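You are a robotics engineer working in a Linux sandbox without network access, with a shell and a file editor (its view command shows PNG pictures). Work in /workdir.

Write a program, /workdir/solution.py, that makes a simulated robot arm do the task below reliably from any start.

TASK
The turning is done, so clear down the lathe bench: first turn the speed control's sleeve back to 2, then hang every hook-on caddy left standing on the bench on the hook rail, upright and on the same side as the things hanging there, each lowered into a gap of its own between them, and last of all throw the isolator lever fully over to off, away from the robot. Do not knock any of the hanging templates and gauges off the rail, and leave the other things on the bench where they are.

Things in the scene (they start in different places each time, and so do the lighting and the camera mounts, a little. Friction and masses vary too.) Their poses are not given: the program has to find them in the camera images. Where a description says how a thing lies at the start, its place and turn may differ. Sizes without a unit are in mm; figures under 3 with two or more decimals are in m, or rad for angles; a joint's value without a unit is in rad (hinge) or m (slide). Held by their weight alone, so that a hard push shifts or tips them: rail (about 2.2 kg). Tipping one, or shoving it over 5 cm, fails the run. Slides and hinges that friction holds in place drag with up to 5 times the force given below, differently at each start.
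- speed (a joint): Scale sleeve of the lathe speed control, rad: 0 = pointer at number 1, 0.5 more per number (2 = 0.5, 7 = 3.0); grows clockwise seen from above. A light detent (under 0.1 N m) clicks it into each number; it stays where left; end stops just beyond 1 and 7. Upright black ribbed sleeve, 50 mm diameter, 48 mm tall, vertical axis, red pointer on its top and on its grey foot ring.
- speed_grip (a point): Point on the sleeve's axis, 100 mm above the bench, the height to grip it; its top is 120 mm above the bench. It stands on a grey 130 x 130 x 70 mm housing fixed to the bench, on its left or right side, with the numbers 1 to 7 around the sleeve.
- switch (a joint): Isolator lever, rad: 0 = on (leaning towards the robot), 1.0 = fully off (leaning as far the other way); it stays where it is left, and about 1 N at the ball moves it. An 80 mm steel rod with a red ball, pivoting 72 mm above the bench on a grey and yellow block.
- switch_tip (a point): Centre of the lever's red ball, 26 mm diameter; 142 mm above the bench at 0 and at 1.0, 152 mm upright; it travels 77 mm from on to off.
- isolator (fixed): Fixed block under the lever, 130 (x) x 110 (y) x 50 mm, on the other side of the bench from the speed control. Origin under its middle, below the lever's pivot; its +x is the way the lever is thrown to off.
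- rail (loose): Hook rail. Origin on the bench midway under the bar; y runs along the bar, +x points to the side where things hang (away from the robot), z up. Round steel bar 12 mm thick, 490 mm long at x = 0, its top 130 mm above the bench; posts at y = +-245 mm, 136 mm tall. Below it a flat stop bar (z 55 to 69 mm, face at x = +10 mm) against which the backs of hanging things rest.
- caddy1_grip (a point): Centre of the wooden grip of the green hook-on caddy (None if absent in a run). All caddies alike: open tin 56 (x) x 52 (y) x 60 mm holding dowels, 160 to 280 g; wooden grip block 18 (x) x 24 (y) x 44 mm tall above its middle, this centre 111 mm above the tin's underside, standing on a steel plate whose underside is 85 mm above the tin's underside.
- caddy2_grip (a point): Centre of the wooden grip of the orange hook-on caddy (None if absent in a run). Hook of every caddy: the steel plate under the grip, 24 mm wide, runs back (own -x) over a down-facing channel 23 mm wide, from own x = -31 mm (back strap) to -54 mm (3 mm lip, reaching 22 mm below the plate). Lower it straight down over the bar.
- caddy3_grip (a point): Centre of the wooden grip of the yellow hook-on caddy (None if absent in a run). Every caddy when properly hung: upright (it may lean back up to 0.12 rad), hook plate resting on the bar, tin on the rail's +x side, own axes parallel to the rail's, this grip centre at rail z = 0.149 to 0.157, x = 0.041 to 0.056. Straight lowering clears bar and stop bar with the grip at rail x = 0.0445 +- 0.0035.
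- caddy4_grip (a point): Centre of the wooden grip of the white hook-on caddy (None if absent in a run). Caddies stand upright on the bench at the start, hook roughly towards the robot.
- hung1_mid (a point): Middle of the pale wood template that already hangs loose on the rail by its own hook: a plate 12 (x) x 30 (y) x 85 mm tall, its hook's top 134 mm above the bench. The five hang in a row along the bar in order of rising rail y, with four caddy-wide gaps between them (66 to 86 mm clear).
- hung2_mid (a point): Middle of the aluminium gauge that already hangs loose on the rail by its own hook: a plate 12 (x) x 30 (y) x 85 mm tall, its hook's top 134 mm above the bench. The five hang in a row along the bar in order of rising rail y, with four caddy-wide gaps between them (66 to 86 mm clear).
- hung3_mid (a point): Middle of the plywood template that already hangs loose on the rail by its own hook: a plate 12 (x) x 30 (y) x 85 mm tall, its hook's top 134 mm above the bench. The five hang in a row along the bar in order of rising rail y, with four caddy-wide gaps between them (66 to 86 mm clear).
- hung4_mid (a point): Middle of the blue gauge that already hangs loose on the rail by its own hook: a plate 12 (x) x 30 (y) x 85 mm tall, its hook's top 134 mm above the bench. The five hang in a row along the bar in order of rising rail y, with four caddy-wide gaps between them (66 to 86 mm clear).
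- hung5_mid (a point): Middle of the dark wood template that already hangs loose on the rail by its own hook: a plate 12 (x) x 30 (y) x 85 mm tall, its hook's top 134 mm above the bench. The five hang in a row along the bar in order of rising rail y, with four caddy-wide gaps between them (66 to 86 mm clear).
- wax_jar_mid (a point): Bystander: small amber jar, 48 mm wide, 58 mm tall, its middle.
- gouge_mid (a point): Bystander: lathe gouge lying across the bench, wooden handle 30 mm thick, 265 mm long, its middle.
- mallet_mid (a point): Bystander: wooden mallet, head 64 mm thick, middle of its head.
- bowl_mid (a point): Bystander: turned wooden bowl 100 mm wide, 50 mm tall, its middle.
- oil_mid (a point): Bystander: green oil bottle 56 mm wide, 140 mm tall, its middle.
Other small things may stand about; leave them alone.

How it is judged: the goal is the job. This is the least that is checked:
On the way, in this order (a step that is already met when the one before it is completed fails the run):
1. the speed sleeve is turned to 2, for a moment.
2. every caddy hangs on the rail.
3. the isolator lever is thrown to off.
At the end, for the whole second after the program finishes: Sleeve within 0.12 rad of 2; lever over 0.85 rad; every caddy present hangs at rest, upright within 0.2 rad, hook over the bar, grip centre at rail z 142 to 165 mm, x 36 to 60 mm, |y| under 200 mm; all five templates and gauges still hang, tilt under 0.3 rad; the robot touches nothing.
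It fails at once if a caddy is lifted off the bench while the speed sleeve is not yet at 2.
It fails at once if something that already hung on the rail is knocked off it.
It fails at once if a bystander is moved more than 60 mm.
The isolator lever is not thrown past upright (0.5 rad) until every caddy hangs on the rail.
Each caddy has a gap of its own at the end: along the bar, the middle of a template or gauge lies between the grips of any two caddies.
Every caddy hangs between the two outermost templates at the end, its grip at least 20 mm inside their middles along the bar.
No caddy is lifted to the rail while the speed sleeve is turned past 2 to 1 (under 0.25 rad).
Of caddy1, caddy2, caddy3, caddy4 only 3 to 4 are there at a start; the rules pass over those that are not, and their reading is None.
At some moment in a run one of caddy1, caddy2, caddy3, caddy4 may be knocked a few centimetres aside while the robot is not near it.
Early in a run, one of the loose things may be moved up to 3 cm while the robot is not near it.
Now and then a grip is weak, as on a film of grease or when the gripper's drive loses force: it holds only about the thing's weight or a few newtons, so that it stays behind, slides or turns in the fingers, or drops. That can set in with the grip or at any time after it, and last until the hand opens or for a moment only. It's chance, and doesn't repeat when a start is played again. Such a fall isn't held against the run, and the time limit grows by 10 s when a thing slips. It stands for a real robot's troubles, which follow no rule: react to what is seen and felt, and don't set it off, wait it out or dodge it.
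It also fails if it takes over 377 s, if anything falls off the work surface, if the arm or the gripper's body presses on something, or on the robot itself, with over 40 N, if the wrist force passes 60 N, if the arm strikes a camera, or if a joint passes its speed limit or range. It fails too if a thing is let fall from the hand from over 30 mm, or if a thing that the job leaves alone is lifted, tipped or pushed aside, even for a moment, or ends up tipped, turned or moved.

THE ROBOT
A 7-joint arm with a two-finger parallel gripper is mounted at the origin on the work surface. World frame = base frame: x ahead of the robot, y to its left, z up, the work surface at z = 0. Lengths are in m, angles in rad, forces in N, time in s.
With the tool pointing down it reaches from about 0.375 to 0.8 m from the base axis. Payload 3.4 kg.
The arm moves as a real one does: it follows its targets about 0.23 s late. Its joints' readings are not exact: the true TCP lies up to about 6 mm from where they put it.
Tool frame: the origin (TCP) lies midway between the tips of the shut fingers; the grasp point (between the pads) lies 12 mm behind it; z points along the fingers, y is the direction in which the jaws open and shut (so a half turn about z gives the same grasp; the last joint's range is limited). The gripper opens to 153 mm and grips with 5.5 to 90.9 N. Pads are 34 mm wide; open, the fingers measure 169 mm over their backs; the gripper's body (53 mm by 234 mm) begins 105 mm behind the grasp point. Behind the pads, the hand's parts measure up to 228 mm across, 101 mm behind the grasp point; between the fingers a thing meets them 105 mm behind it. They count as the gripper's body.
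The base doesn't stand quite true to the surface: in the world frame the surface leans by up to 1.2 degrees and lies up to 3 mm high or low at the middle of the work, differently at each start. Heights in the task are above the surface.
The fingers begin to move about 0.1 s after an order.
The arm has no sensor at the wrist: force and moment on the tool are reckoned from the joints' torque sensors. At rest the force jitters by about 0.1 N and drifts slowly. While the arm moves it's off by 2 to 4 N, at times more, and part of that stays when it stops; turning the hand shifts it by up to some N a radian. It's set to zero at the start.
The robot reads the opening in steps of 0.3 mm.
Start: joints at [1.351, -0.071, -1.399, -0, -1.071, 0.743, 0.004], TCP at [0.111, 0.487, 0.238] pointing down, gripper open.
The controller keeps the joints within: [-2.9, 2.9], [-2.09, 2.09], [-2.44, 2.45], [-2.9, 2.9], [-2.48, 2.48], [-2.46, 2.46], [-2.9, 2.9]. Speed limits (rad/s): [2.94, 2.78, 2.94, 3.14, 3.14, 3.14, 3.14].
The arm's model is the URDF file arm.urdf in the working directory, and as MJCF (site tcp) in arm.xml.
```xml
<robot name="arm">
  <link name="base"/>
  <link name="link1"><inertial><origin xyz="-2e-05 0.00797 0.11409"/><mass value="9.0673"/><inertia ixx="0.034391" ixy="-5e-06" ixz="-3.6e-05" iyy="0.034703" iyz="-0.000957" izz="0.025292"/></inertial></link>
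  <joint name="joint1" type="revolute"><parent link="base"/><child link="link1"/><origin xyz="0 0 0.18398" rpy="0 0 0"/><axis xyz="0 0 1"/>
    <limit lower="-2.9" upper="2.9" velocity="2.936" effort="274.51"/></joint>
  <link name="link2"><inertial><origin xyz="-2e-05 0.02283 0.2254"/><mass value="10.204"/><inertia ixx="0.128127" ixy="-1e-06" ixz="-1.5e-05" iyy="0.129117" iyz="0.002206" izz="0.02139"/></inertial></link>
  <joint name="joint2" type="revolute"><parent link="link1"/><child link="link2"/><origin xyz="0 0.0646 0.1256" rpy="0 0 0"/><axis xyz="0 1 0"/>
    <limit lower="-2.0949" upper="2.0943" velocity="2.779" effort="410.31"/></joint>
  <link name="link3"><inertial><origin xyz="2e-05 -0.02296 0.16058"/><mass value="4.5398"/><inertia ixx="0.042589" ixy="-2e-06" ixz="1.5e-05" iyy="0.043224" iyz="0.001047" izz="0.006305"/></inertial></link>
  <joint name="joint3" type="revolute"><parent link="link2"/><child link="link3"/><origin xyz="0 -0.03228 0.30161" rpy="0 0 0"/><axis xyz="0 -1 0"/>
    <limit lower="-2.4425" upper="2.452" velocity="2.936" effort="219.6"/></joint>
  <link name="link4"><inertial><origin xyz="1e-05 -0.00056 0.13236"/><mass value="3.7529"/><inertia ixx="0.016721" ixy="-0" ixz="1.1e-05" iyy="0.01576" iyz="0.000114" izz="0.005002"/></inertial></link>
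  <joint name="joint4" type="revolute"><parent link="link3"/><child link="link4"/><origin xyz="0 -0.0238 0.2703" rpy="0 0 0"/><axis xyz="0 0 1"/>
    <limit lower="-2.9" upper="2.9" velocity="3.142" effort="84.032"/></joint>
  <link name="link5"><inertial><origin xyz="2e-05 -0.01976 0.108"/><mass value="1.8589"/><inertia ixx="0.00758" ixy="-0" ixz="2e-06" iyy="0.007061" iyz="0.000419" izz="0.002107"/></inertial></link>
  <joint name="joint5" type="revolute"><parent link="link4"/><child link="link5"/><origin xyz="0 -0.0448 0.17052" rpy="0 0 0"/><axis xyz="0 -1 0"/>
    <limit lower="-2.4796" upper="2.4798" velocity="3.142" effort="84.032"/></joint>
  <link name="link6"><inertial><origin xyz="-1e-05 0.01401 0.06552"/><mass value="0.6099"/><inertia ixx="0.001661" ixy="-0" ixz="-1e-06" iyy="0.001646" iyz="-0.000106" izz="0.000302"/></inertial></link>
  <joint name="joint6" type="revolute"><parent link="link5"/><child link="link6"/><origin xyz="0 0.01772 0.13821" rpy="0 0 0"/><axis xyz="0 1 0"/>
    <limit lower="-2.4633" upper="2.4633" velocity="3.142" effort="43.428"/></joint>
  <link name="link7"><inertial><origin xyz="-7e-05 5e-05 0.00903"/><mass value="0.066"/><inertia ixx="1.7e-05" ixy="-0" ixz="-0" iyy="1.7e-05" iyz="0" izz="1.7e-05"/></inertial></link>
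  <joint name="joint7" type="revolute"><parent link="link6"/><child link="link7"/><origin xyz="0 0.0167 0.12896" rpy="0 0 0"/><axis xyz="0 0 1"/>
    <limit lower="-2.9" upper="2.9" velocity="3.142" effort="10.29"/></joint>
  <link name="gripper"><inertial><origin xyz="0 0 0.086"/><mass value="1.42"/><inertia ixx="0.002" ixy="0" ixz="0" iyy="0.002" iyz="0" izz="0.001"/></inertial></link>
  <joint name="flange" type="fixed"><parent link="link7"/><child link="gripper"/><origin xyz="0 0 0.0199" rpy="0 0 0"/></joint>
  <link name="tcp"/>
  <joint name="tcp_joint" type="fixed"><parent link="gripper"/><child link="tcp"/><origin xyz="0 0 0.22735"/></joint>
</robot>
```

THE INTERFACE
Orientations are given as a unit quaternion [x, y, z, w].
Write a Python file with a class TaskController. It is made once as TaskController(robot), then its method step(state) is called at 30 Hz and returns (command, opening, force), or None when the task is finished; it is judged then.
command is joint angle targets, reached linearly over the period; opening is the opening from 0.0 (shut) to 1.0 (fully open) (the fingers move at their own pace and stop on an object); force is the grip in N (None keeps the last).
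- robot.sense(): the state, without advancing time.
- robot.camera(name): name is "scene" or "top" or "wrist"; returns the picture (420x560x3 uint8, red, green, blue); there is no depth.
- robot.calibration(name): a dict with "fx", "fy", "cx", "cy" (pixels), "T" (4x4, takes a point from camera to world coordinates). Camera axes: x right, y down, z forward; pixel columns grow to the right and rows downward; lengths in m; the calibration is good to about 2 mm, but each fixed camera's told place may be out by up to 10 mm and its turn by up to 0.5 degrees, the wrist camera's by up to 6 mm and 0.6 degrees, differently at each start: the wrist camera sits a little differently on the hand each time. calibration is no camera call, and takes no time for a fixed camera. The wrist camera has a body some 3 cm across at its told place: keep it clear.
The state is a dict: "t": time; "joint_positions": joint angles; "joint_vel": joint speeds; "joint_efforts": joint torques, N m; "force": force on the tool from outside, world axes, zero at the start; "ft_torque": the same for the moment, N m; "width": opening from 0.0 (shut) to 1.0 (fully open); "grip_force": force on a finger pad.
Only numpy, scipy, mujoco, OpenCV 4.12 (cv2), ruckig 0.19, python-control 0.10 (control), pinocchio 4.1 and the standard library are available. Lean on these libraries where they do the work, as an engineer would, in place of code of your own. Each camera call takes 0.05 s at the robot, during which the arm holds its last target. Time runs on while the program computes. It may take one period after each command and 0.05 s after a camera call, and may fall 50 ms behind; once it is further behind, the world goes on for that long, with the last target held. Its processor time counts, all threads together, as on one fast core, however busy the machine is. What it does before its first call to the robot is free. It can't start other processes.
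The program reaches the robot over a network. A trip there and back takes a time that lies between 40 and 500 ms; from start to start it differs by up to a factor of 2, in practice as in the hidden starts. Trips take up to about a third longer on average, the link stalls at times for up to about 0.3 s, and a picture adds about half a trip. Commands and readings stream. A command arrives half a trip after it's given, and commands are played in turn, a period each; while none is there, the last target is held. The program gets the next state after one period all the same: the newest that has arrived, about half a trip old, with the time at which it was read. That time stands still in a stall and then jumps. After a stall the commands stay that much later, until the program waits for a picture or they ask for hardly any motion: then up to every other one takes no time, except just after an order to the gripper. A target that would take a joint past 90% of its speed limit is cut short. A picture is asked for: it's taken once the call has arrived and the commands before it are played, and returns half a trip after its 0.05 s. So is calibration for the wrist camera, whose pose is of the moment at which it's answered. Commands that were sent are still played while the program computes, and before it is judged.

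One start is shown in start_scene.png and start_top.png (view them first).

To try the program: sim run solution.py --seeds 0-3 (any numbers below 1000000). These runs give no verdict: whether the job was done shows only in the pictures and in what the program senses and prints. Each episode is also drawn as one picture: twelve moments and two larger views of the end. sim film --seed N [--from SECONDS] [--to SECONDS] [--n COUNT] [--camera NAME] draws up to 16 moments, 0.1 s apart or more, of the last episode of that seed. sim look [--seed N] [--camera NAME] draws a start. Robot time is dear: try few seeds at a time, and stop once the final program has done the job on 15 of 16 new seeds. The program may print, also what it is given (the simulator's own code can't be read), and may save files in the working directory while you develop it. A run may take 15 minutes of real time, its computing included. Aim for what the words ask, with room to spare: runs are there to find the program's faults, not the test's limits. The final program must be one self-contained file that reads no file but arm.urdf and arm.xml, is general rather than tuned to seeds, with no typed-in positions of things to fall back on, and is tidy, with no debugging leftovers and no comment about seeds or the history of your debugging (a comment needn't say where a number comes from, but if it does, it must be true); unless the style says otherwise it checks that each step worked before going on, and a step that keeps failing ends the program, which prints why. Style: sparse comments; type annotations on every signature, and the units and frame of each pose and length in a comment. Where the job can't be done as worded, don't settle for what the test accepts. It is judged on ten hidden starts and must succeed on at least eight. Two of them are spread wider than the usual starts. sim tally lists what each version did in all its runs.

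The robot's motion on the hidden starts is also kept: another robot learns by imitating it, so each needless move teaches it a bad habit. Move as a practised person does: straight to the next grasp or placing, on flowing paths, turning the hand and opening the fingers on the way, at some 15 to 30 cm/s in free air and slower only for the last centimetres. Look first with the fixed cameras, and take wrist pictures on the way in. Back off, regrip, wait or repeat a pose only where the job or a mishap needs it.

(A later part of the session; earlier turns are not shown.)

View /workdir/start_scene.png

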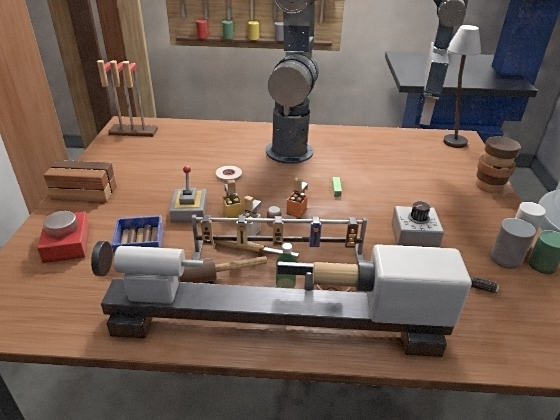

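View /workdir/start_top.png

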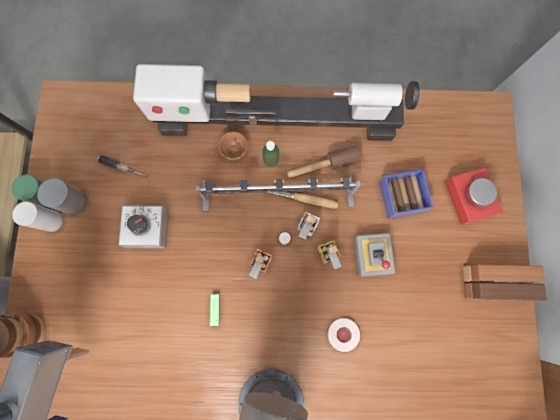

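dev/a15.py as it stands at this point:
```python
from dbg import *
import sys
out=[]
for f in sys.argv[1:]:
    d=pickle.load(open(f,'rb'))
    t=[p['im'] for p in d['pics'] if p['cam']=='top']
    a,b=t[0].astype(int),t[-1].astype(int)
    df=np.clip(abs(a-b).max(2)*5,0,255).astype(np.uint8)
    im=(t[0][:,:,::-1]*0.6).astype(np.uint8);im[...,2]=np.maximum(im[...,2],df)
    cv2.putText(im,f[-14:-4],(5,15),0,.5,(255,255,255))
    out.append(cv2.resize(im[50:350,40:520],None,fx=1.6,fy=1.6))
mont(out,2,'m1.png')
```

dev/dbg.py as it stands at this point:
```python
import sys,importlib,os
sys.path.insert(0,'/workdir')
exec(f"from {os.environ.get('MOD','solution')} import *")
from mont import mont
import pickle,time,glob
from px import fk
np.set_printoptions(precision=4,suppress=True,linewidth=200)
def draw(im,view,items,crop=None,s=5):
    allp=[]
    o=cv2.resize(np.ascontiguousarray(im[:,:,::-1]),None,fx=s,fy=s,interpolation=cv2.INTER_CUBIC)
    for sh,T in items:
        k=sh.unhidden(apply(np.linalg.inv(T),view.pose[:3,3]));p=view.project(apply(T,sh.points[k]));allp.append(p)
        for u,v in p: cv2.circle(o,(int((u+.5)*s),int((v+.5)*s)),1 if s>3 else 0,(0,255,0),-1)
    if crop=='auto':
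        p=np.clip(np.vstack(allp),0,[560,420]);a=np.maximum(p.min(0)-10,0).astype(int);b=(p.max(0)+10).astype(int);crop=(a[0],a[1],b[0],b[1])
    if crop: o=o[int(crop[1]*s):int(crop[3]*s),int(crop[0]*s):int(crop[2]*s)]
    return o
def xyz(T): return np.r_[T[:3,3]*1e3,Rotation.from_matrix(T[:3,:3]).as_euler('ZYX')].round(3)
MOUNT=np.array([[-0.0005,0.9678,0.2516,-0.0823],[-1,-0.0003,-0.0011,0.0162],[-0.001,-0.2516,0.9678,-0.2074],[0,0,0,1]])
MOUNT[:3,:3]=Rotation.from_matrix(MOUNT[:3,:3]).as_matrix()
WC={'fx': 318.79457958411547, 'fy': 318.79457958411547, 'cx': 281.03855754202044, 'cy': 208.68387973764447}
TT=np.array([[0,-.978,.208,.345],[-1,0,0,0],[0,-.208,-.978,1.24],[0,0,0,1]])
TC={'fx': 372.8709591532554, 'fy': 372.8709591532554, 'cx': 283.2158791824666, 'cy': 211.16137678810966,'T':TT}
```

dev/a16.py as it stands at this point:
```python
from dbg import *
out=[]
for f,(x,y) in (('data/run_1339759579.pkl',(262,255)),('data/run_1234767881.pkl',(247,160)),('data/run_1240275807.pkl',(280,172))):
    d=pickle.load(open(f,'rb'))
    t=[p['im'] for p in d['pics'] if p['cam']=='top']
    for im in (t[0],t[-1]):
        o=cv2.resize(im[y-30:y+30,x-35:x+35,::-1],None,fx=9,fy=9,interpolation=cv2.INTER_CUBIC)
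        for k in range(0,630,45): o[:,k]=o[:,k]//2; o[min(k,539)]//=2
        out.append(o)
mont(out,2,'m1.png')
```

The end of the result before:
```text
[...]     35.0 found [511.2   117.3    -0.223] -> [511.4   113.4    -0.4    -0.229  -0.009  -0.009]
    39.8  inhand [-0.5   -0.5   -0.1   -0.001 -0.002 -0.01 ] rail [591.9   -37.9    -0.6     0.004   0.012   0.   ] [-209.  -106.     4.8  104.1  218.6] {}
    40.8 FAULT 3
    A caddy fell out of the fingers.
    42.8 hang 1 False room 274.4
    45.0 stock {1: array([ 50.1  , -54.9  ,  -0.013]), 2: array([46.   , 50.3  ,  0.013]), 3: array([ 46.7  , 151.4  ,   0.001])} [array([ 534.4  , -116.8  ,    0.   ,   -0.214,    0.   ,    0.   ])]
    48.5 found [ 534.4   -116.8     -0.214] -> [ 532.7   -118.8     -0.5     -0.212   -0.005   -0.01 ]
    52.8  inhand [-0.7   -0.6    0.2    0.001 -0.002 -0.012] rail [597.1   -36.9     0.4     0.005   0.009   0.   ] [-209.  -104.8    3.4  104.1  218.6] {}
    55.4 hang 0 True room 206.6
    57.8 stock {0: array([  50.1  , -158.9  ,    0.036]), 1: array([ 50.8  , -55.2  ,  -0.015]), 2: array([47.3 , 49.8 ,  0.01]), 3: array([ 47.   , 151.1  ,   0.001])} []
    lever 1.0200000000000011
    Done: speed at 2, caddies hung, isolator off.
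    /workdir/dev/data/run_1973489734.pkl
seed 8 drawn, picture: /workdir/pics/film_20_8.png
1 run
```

```bash
cd /workdir && md5sum solution.py && sim run solution.py --seeds 200-203
```

```text
161db525d9a885b3b311852ee0daa0a9  solution.py
seed 200: ran (49.11 s, 1.47 s of it while the program computed)
  peaks (forces smoothed over 0.04 s; joint_speed as a share of its limit): {'wrist_N': 13.0, 'joint_speed': 0.5}
  printed:
    Done: speed at 2, caddies hung, isolator off.
seed 201: ran (58.41 s, 1.39 s of it while the program computed)
  peaks (forces smoothed over 0.04 s; joint_speed as a share of its limit): {'wrist_N': 13.91, 'joint_speed': 0.5}
  printed:
    A caddy slipped as it was lifted.
    Done: speed at 2, caddies hung, isolator off.
seed 202: ran (62.06 s, 1.68 s of it while the program computed)
  peaks (forces smoothed over 0.04 s; joint_speed as a share of its limit): {'wrist_N': 12.54, 'joint_speed': 0.49}
  printed:
    Done: speed at 2, caddies hung, isolator off.
seed 203: ran (54.38 s, 1.4 s of it while the program computed)
  peaks (forces smoothed over 0.04 s; joint_speed as a share of its limit): {'wrist_N': 51.52, 'joint_speed': 0.5}
  printed:
    The grip on a caddy did not hold.
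    Done: speed at 2, caddies hung, isolator off.
seed 200 drawn, picture: /workdir/pics/film_24_200.png
seed 201 drawn, picture: /workdir/pics/film_24_201.png
seed 202 drawn, picture: /workdir/pics/film_24_202.png
seed 203 drawn, picture: /workdir/pics/film_24_203.png
4 run
```

```bash
cd /workdir && sim tally | tail -5; cat > dev/ends.py <<'E'
import sys,cv2,glob,numpy as np
o=[]
for s in sys.argv[1:]:
    f=sorted(glob.glob(f'/workdir/pics/film_*_{s}.png'),key=lambda f:int(f.split('_')[1]))[-1];im=cv2.imread(f)
    o.append(np.hstack([cv2.resize(im[675:,:600],None,fx=.9,fy=.9),cv2.resize(im[735:1005,680:1140],(690,405),interpolation=cv2.INTER_CUBIC),cv2.resize(im[510:635,915:1165],(810,405),interpolation=cv2.INTER_CUBIC)]))
cv2.imwrite('/workdir/dev/m1.png',np.vstack(o))
E
python dev/ends.py 200 201 202 203
```

View /workdir/dev/m1.png

View /workdir/pics/film_24_203.png

```text
version 4, dev/wrap.py: 4 runs, on seeds 2-5; peak wrist force 50 N, highest fall 0 mm, largest shift of a thing to be left alone 9 mm
version 5, dev/wrap.py: 10 runs, on seeds 4-7,17,24,90,103,113; peak wrist force 34 N, highest fall 0 mm, largest shift of a thing to be left alone 7 mm
version 6, dev/fault.py: 1 runs, on seeds 8; peak wrist force 60 N, highest fall 103 mm, largest shift of a thing to be left alone 25 mm
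version 7, dev/fault.py: 1 runs, on seeds 8; peak wrist force 51 N, highest fall 80 mm, largest shift of a thing to be left alone 25 mm
version 8, solution.py as it stands: 4 runs, on seeds 200-203; peak wrist force 52 N, highest fall 27 mm, largest shift of a thing to be left alone 3 mm
```

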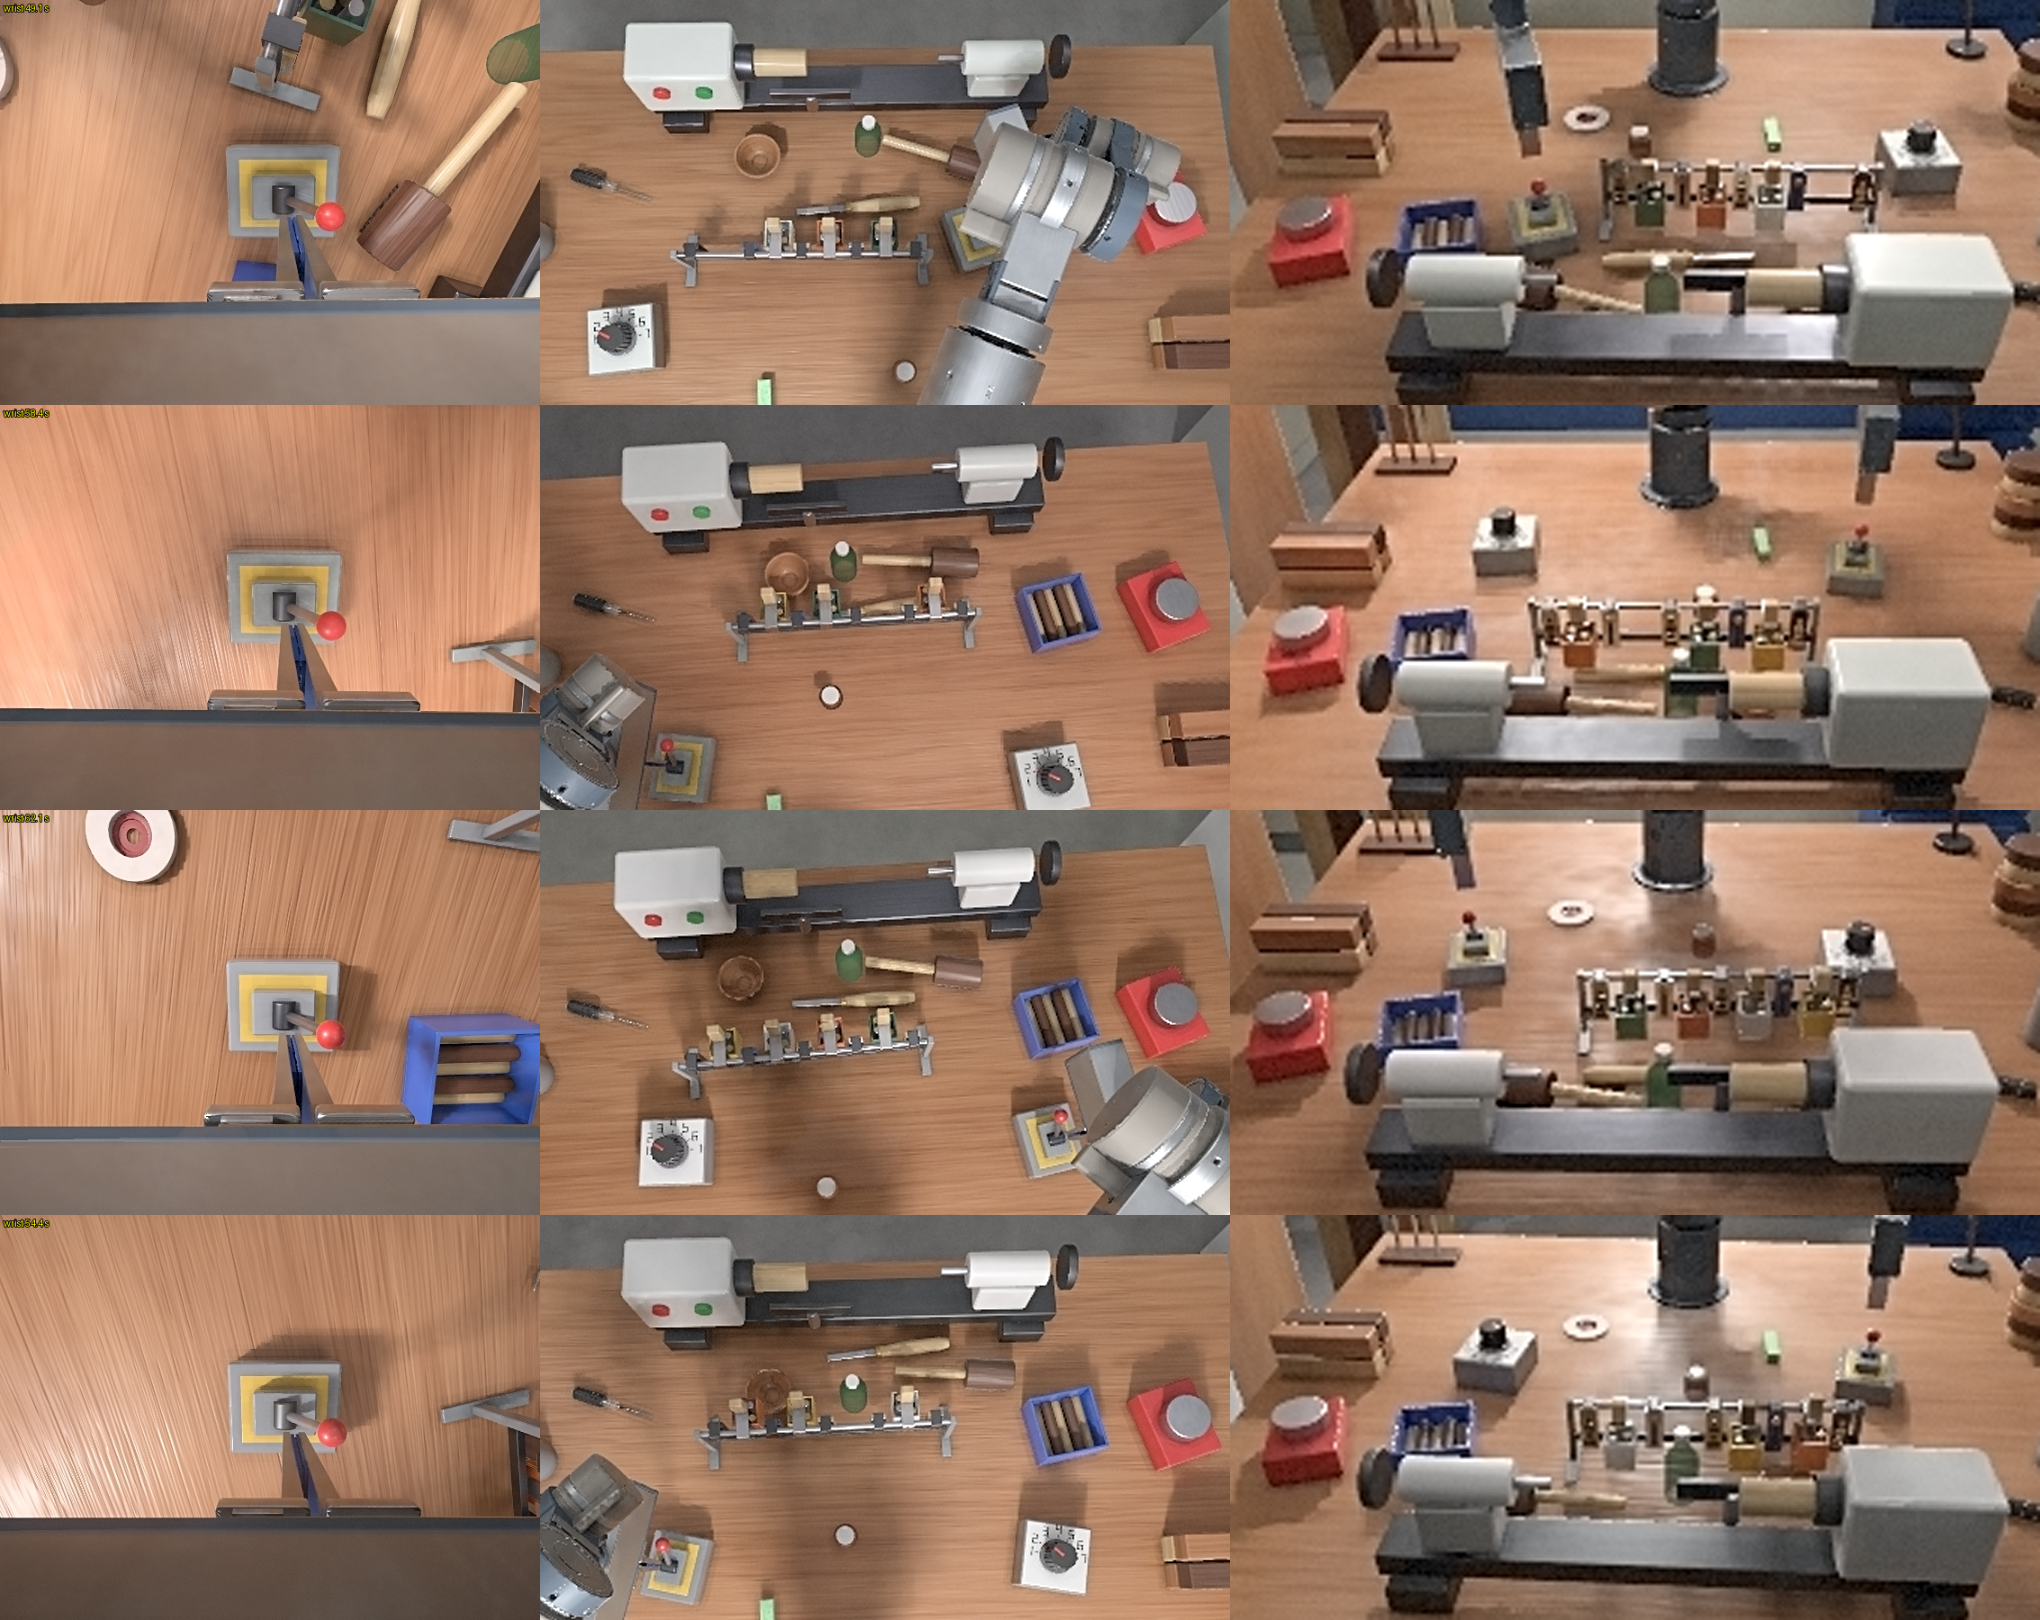

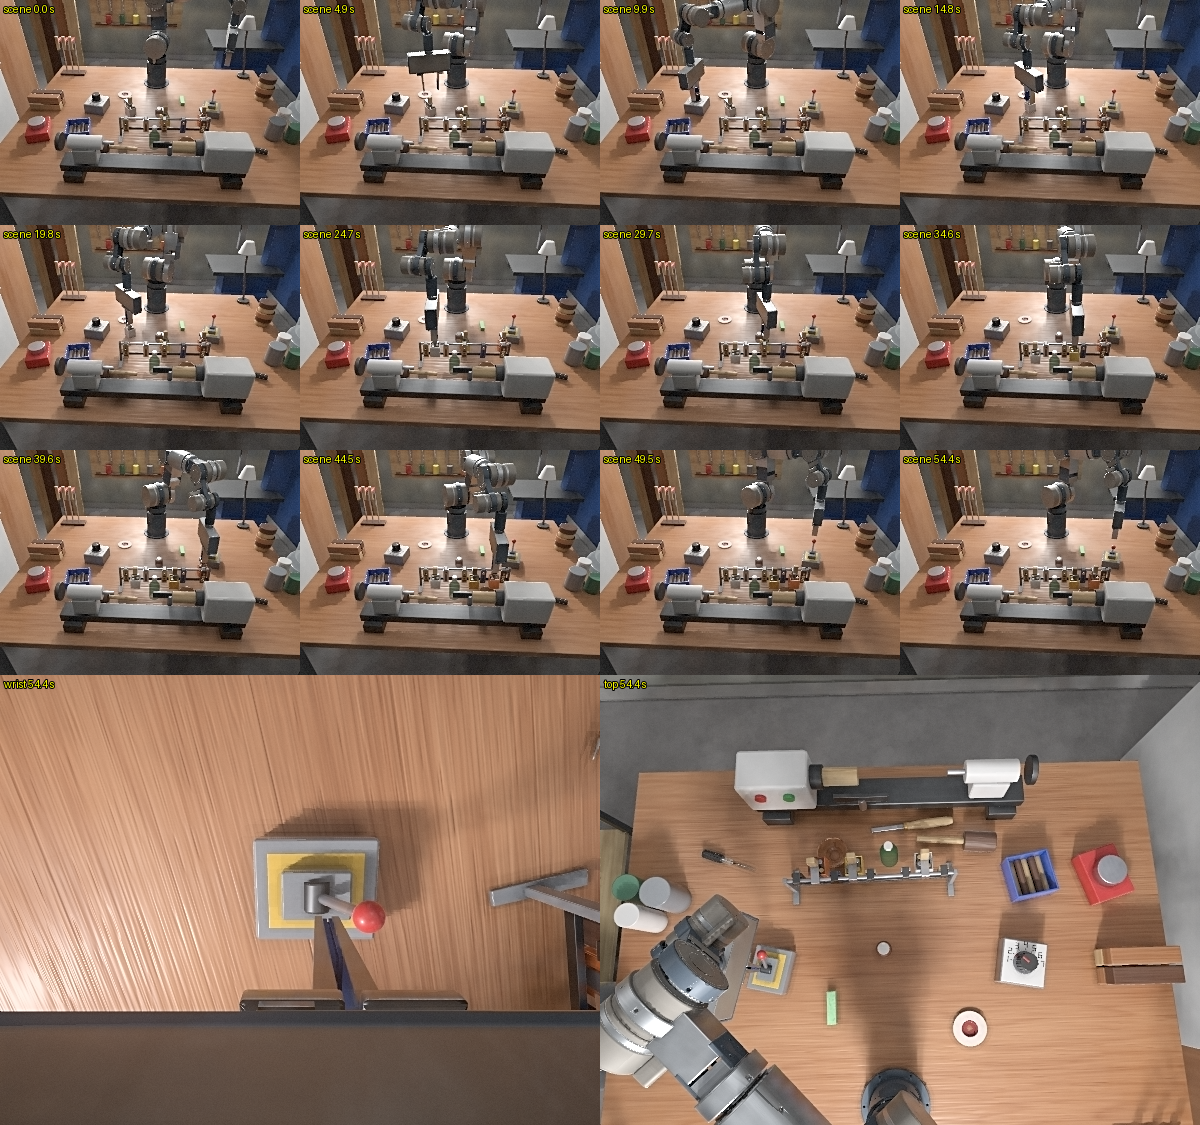

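```bash
cd /workdir && sim film --seed 203 --from 6.5 --to 18.5 --n 16 --camera wrist; python -c "
import cv2
im=cv2.imread('pics/film_24_203.png');cv2.imwrite('dev/m2.png',cv2.resize(im[925:1000,985:1065],None,fx=8,fy=8,interpolation=cv2.INTER_CUBIC))"; ls -t pics | head -1
```

View /workdir/dev/m2.png

View /workdir/pics/part_5_203.png

```text
picture: /workdir/pics/part_5_203.png
part_5_203.png
```

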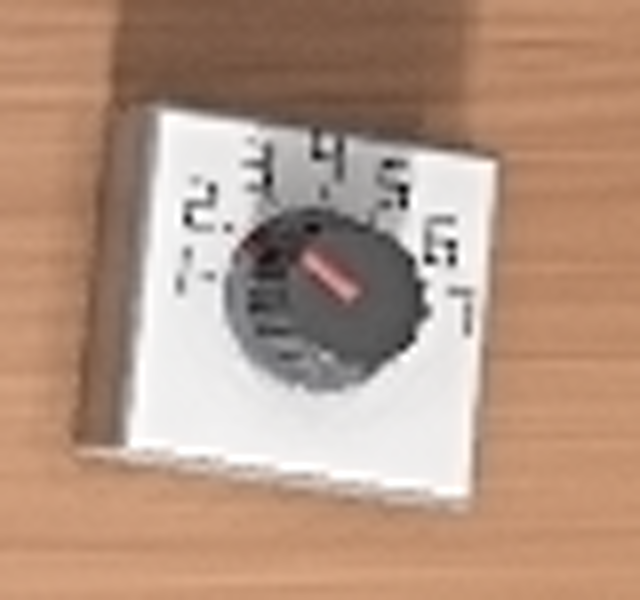

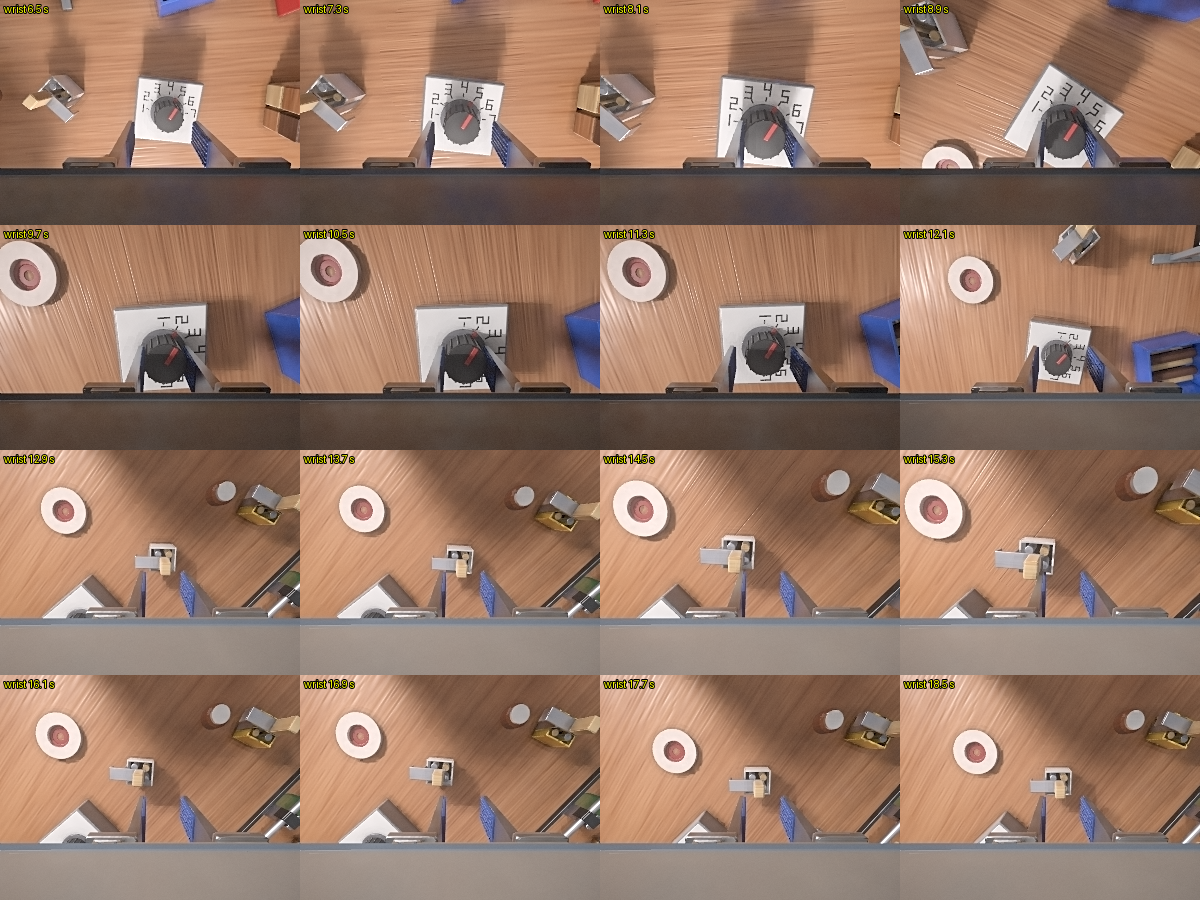

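```bash
cd /workdir && sim film --seed 203 --from 13.0 --to 15.25 --n 16 --camera wrist;  sim film --seed 203 --from 13.0 --to 16.0 --n 16 --camera scene
```

View /workdir/pics/part_6_203.png

```text
picture: /workdir/pics/part_6_203.png
picture: /workdir/pics/part_7_203.png
```

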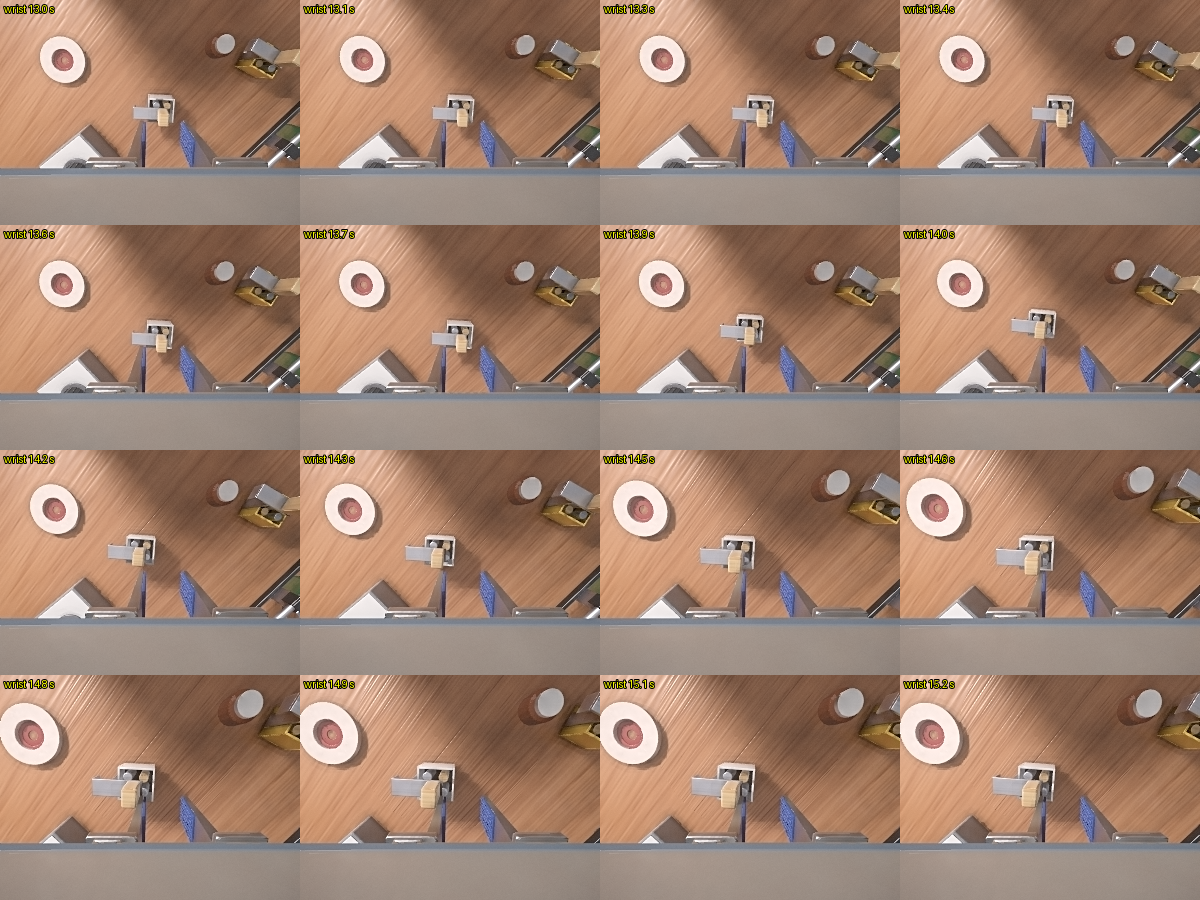

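```bash
cd /workdir/dev && python a15.py data/run_1973489734.pkl data/run_1744606639.pkl
```

View /workdir/dev/m1.png

View /workdir/pics/film_24_201.png

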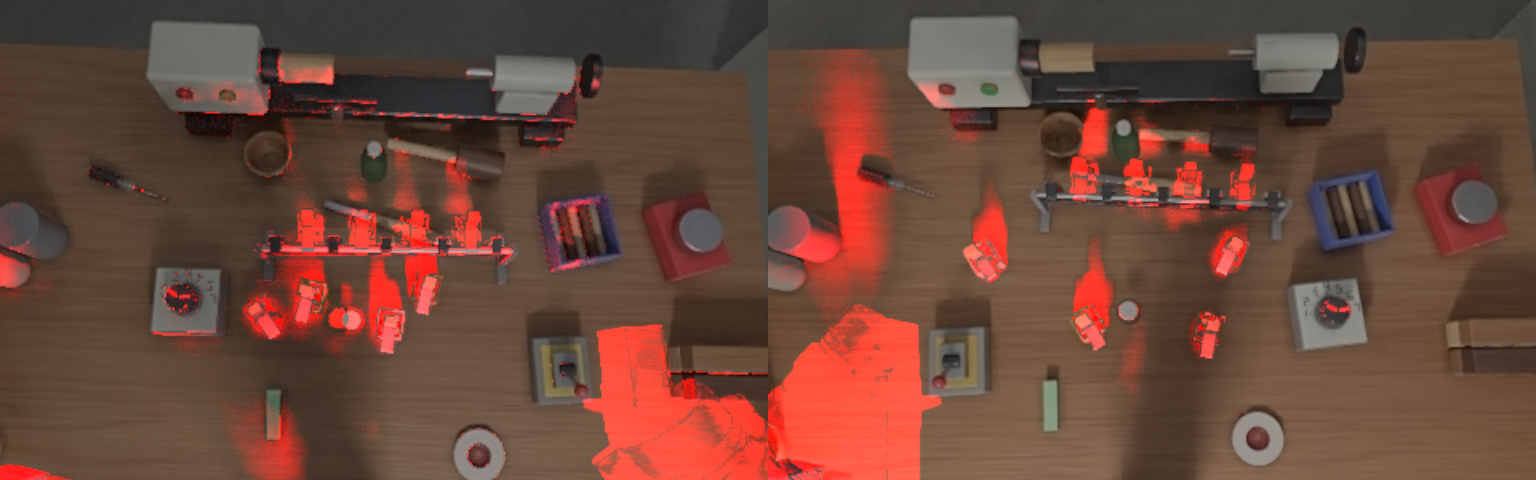

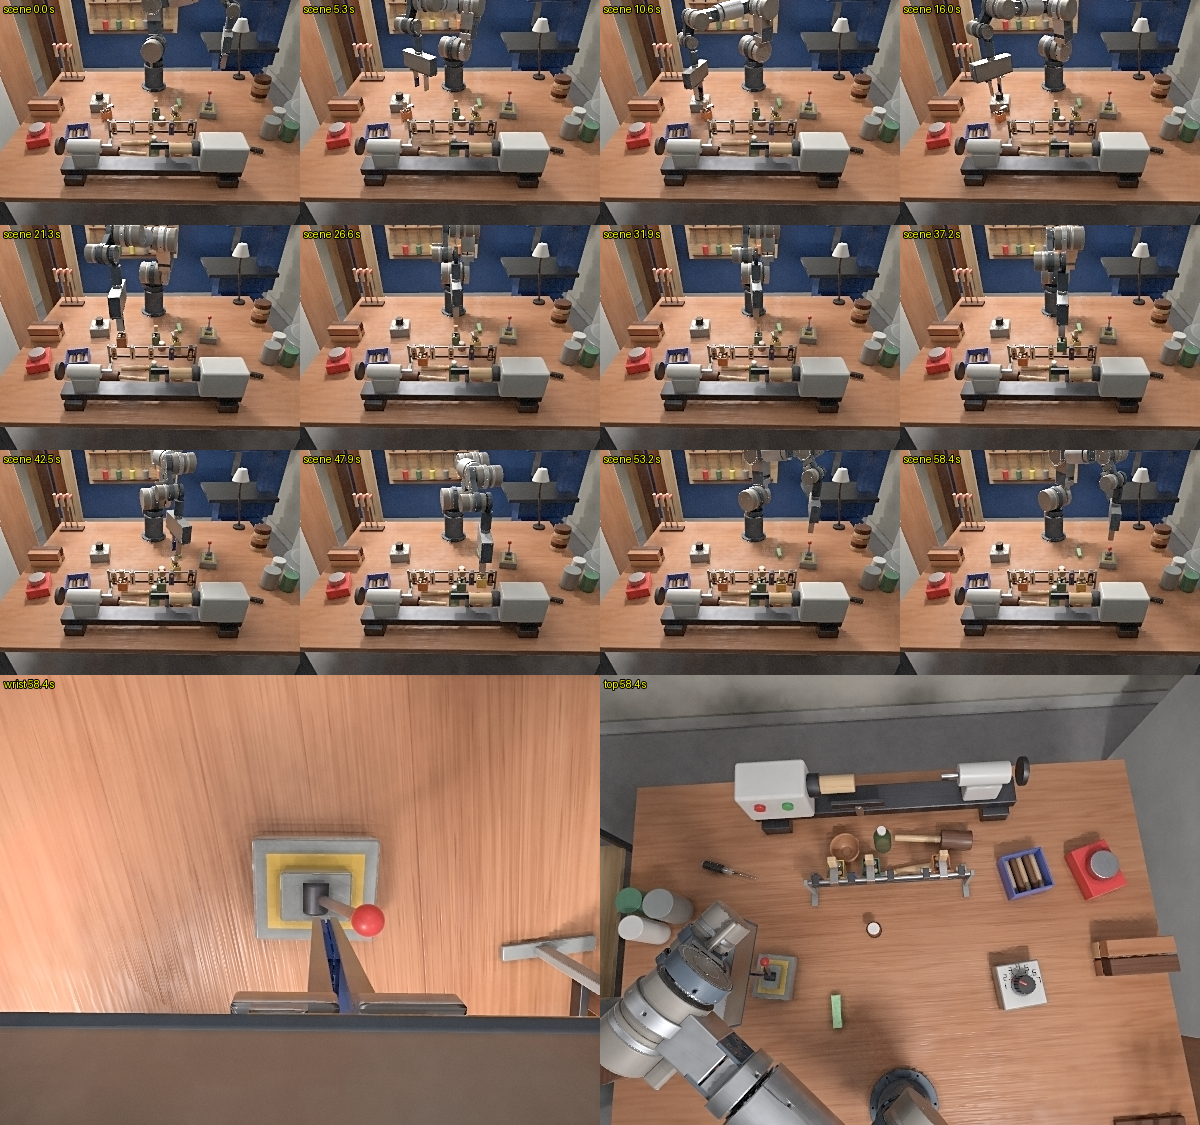

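```bash
cd /workdir && sim film --seed 8 --from 0 --to 11 --n 12 --camera top; sim film --seed 201 --from 28 --to 31.5 --n 16 --camera wrist
```

View /workdir/pics/part_8_8.png

View /workdir/pics/part_9_201.png

```text
picture: /workdir/pics/part_8_8.png
picture: /workdir/pics/part_9_201.png
```

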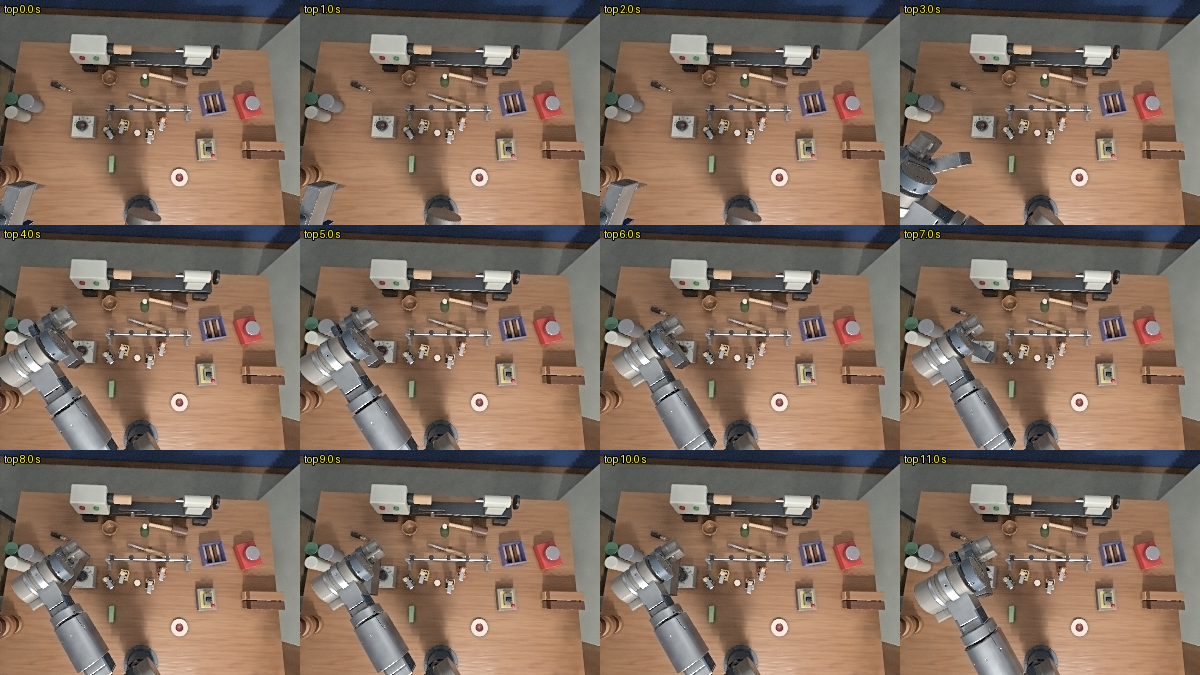

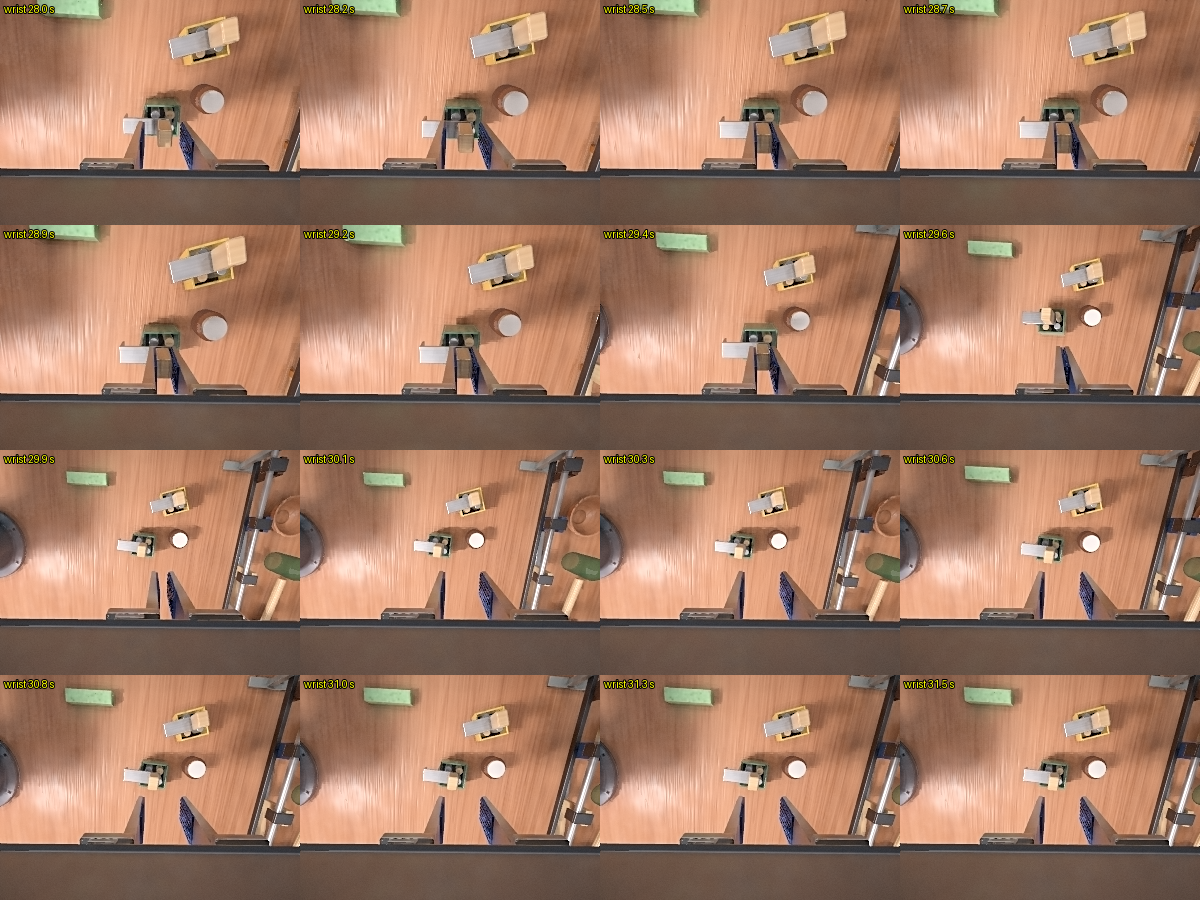

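```bash
cd /workdir && sim film --seed 8 --from 11.5 --to 22 --n 16 --camera wrist; cd dev; cat > a16.py <<'E'
from dbg import *
out=[]
d=pickle.load(open('data/run_1973489734.pkl','rb'))
for p in d['pics']:
    if p['cam']=='top':
        o=cv2.resize(p['im'][215:285,190:310,::-1],None,fx=7,fy=7,interpolation=cv2.INTER_CUBIC);cv2.putText(o,str(round(p['t'],1)),(5,25),0,1,(255,255,255));out.append(o)
mont(out,2,'m1.png')
E
python a16.py
```

View /workdir/dev/m1.png

View /workdir/pics/part_10_8.png

```text
picture: /workdir/pics/part_10_8.png
```

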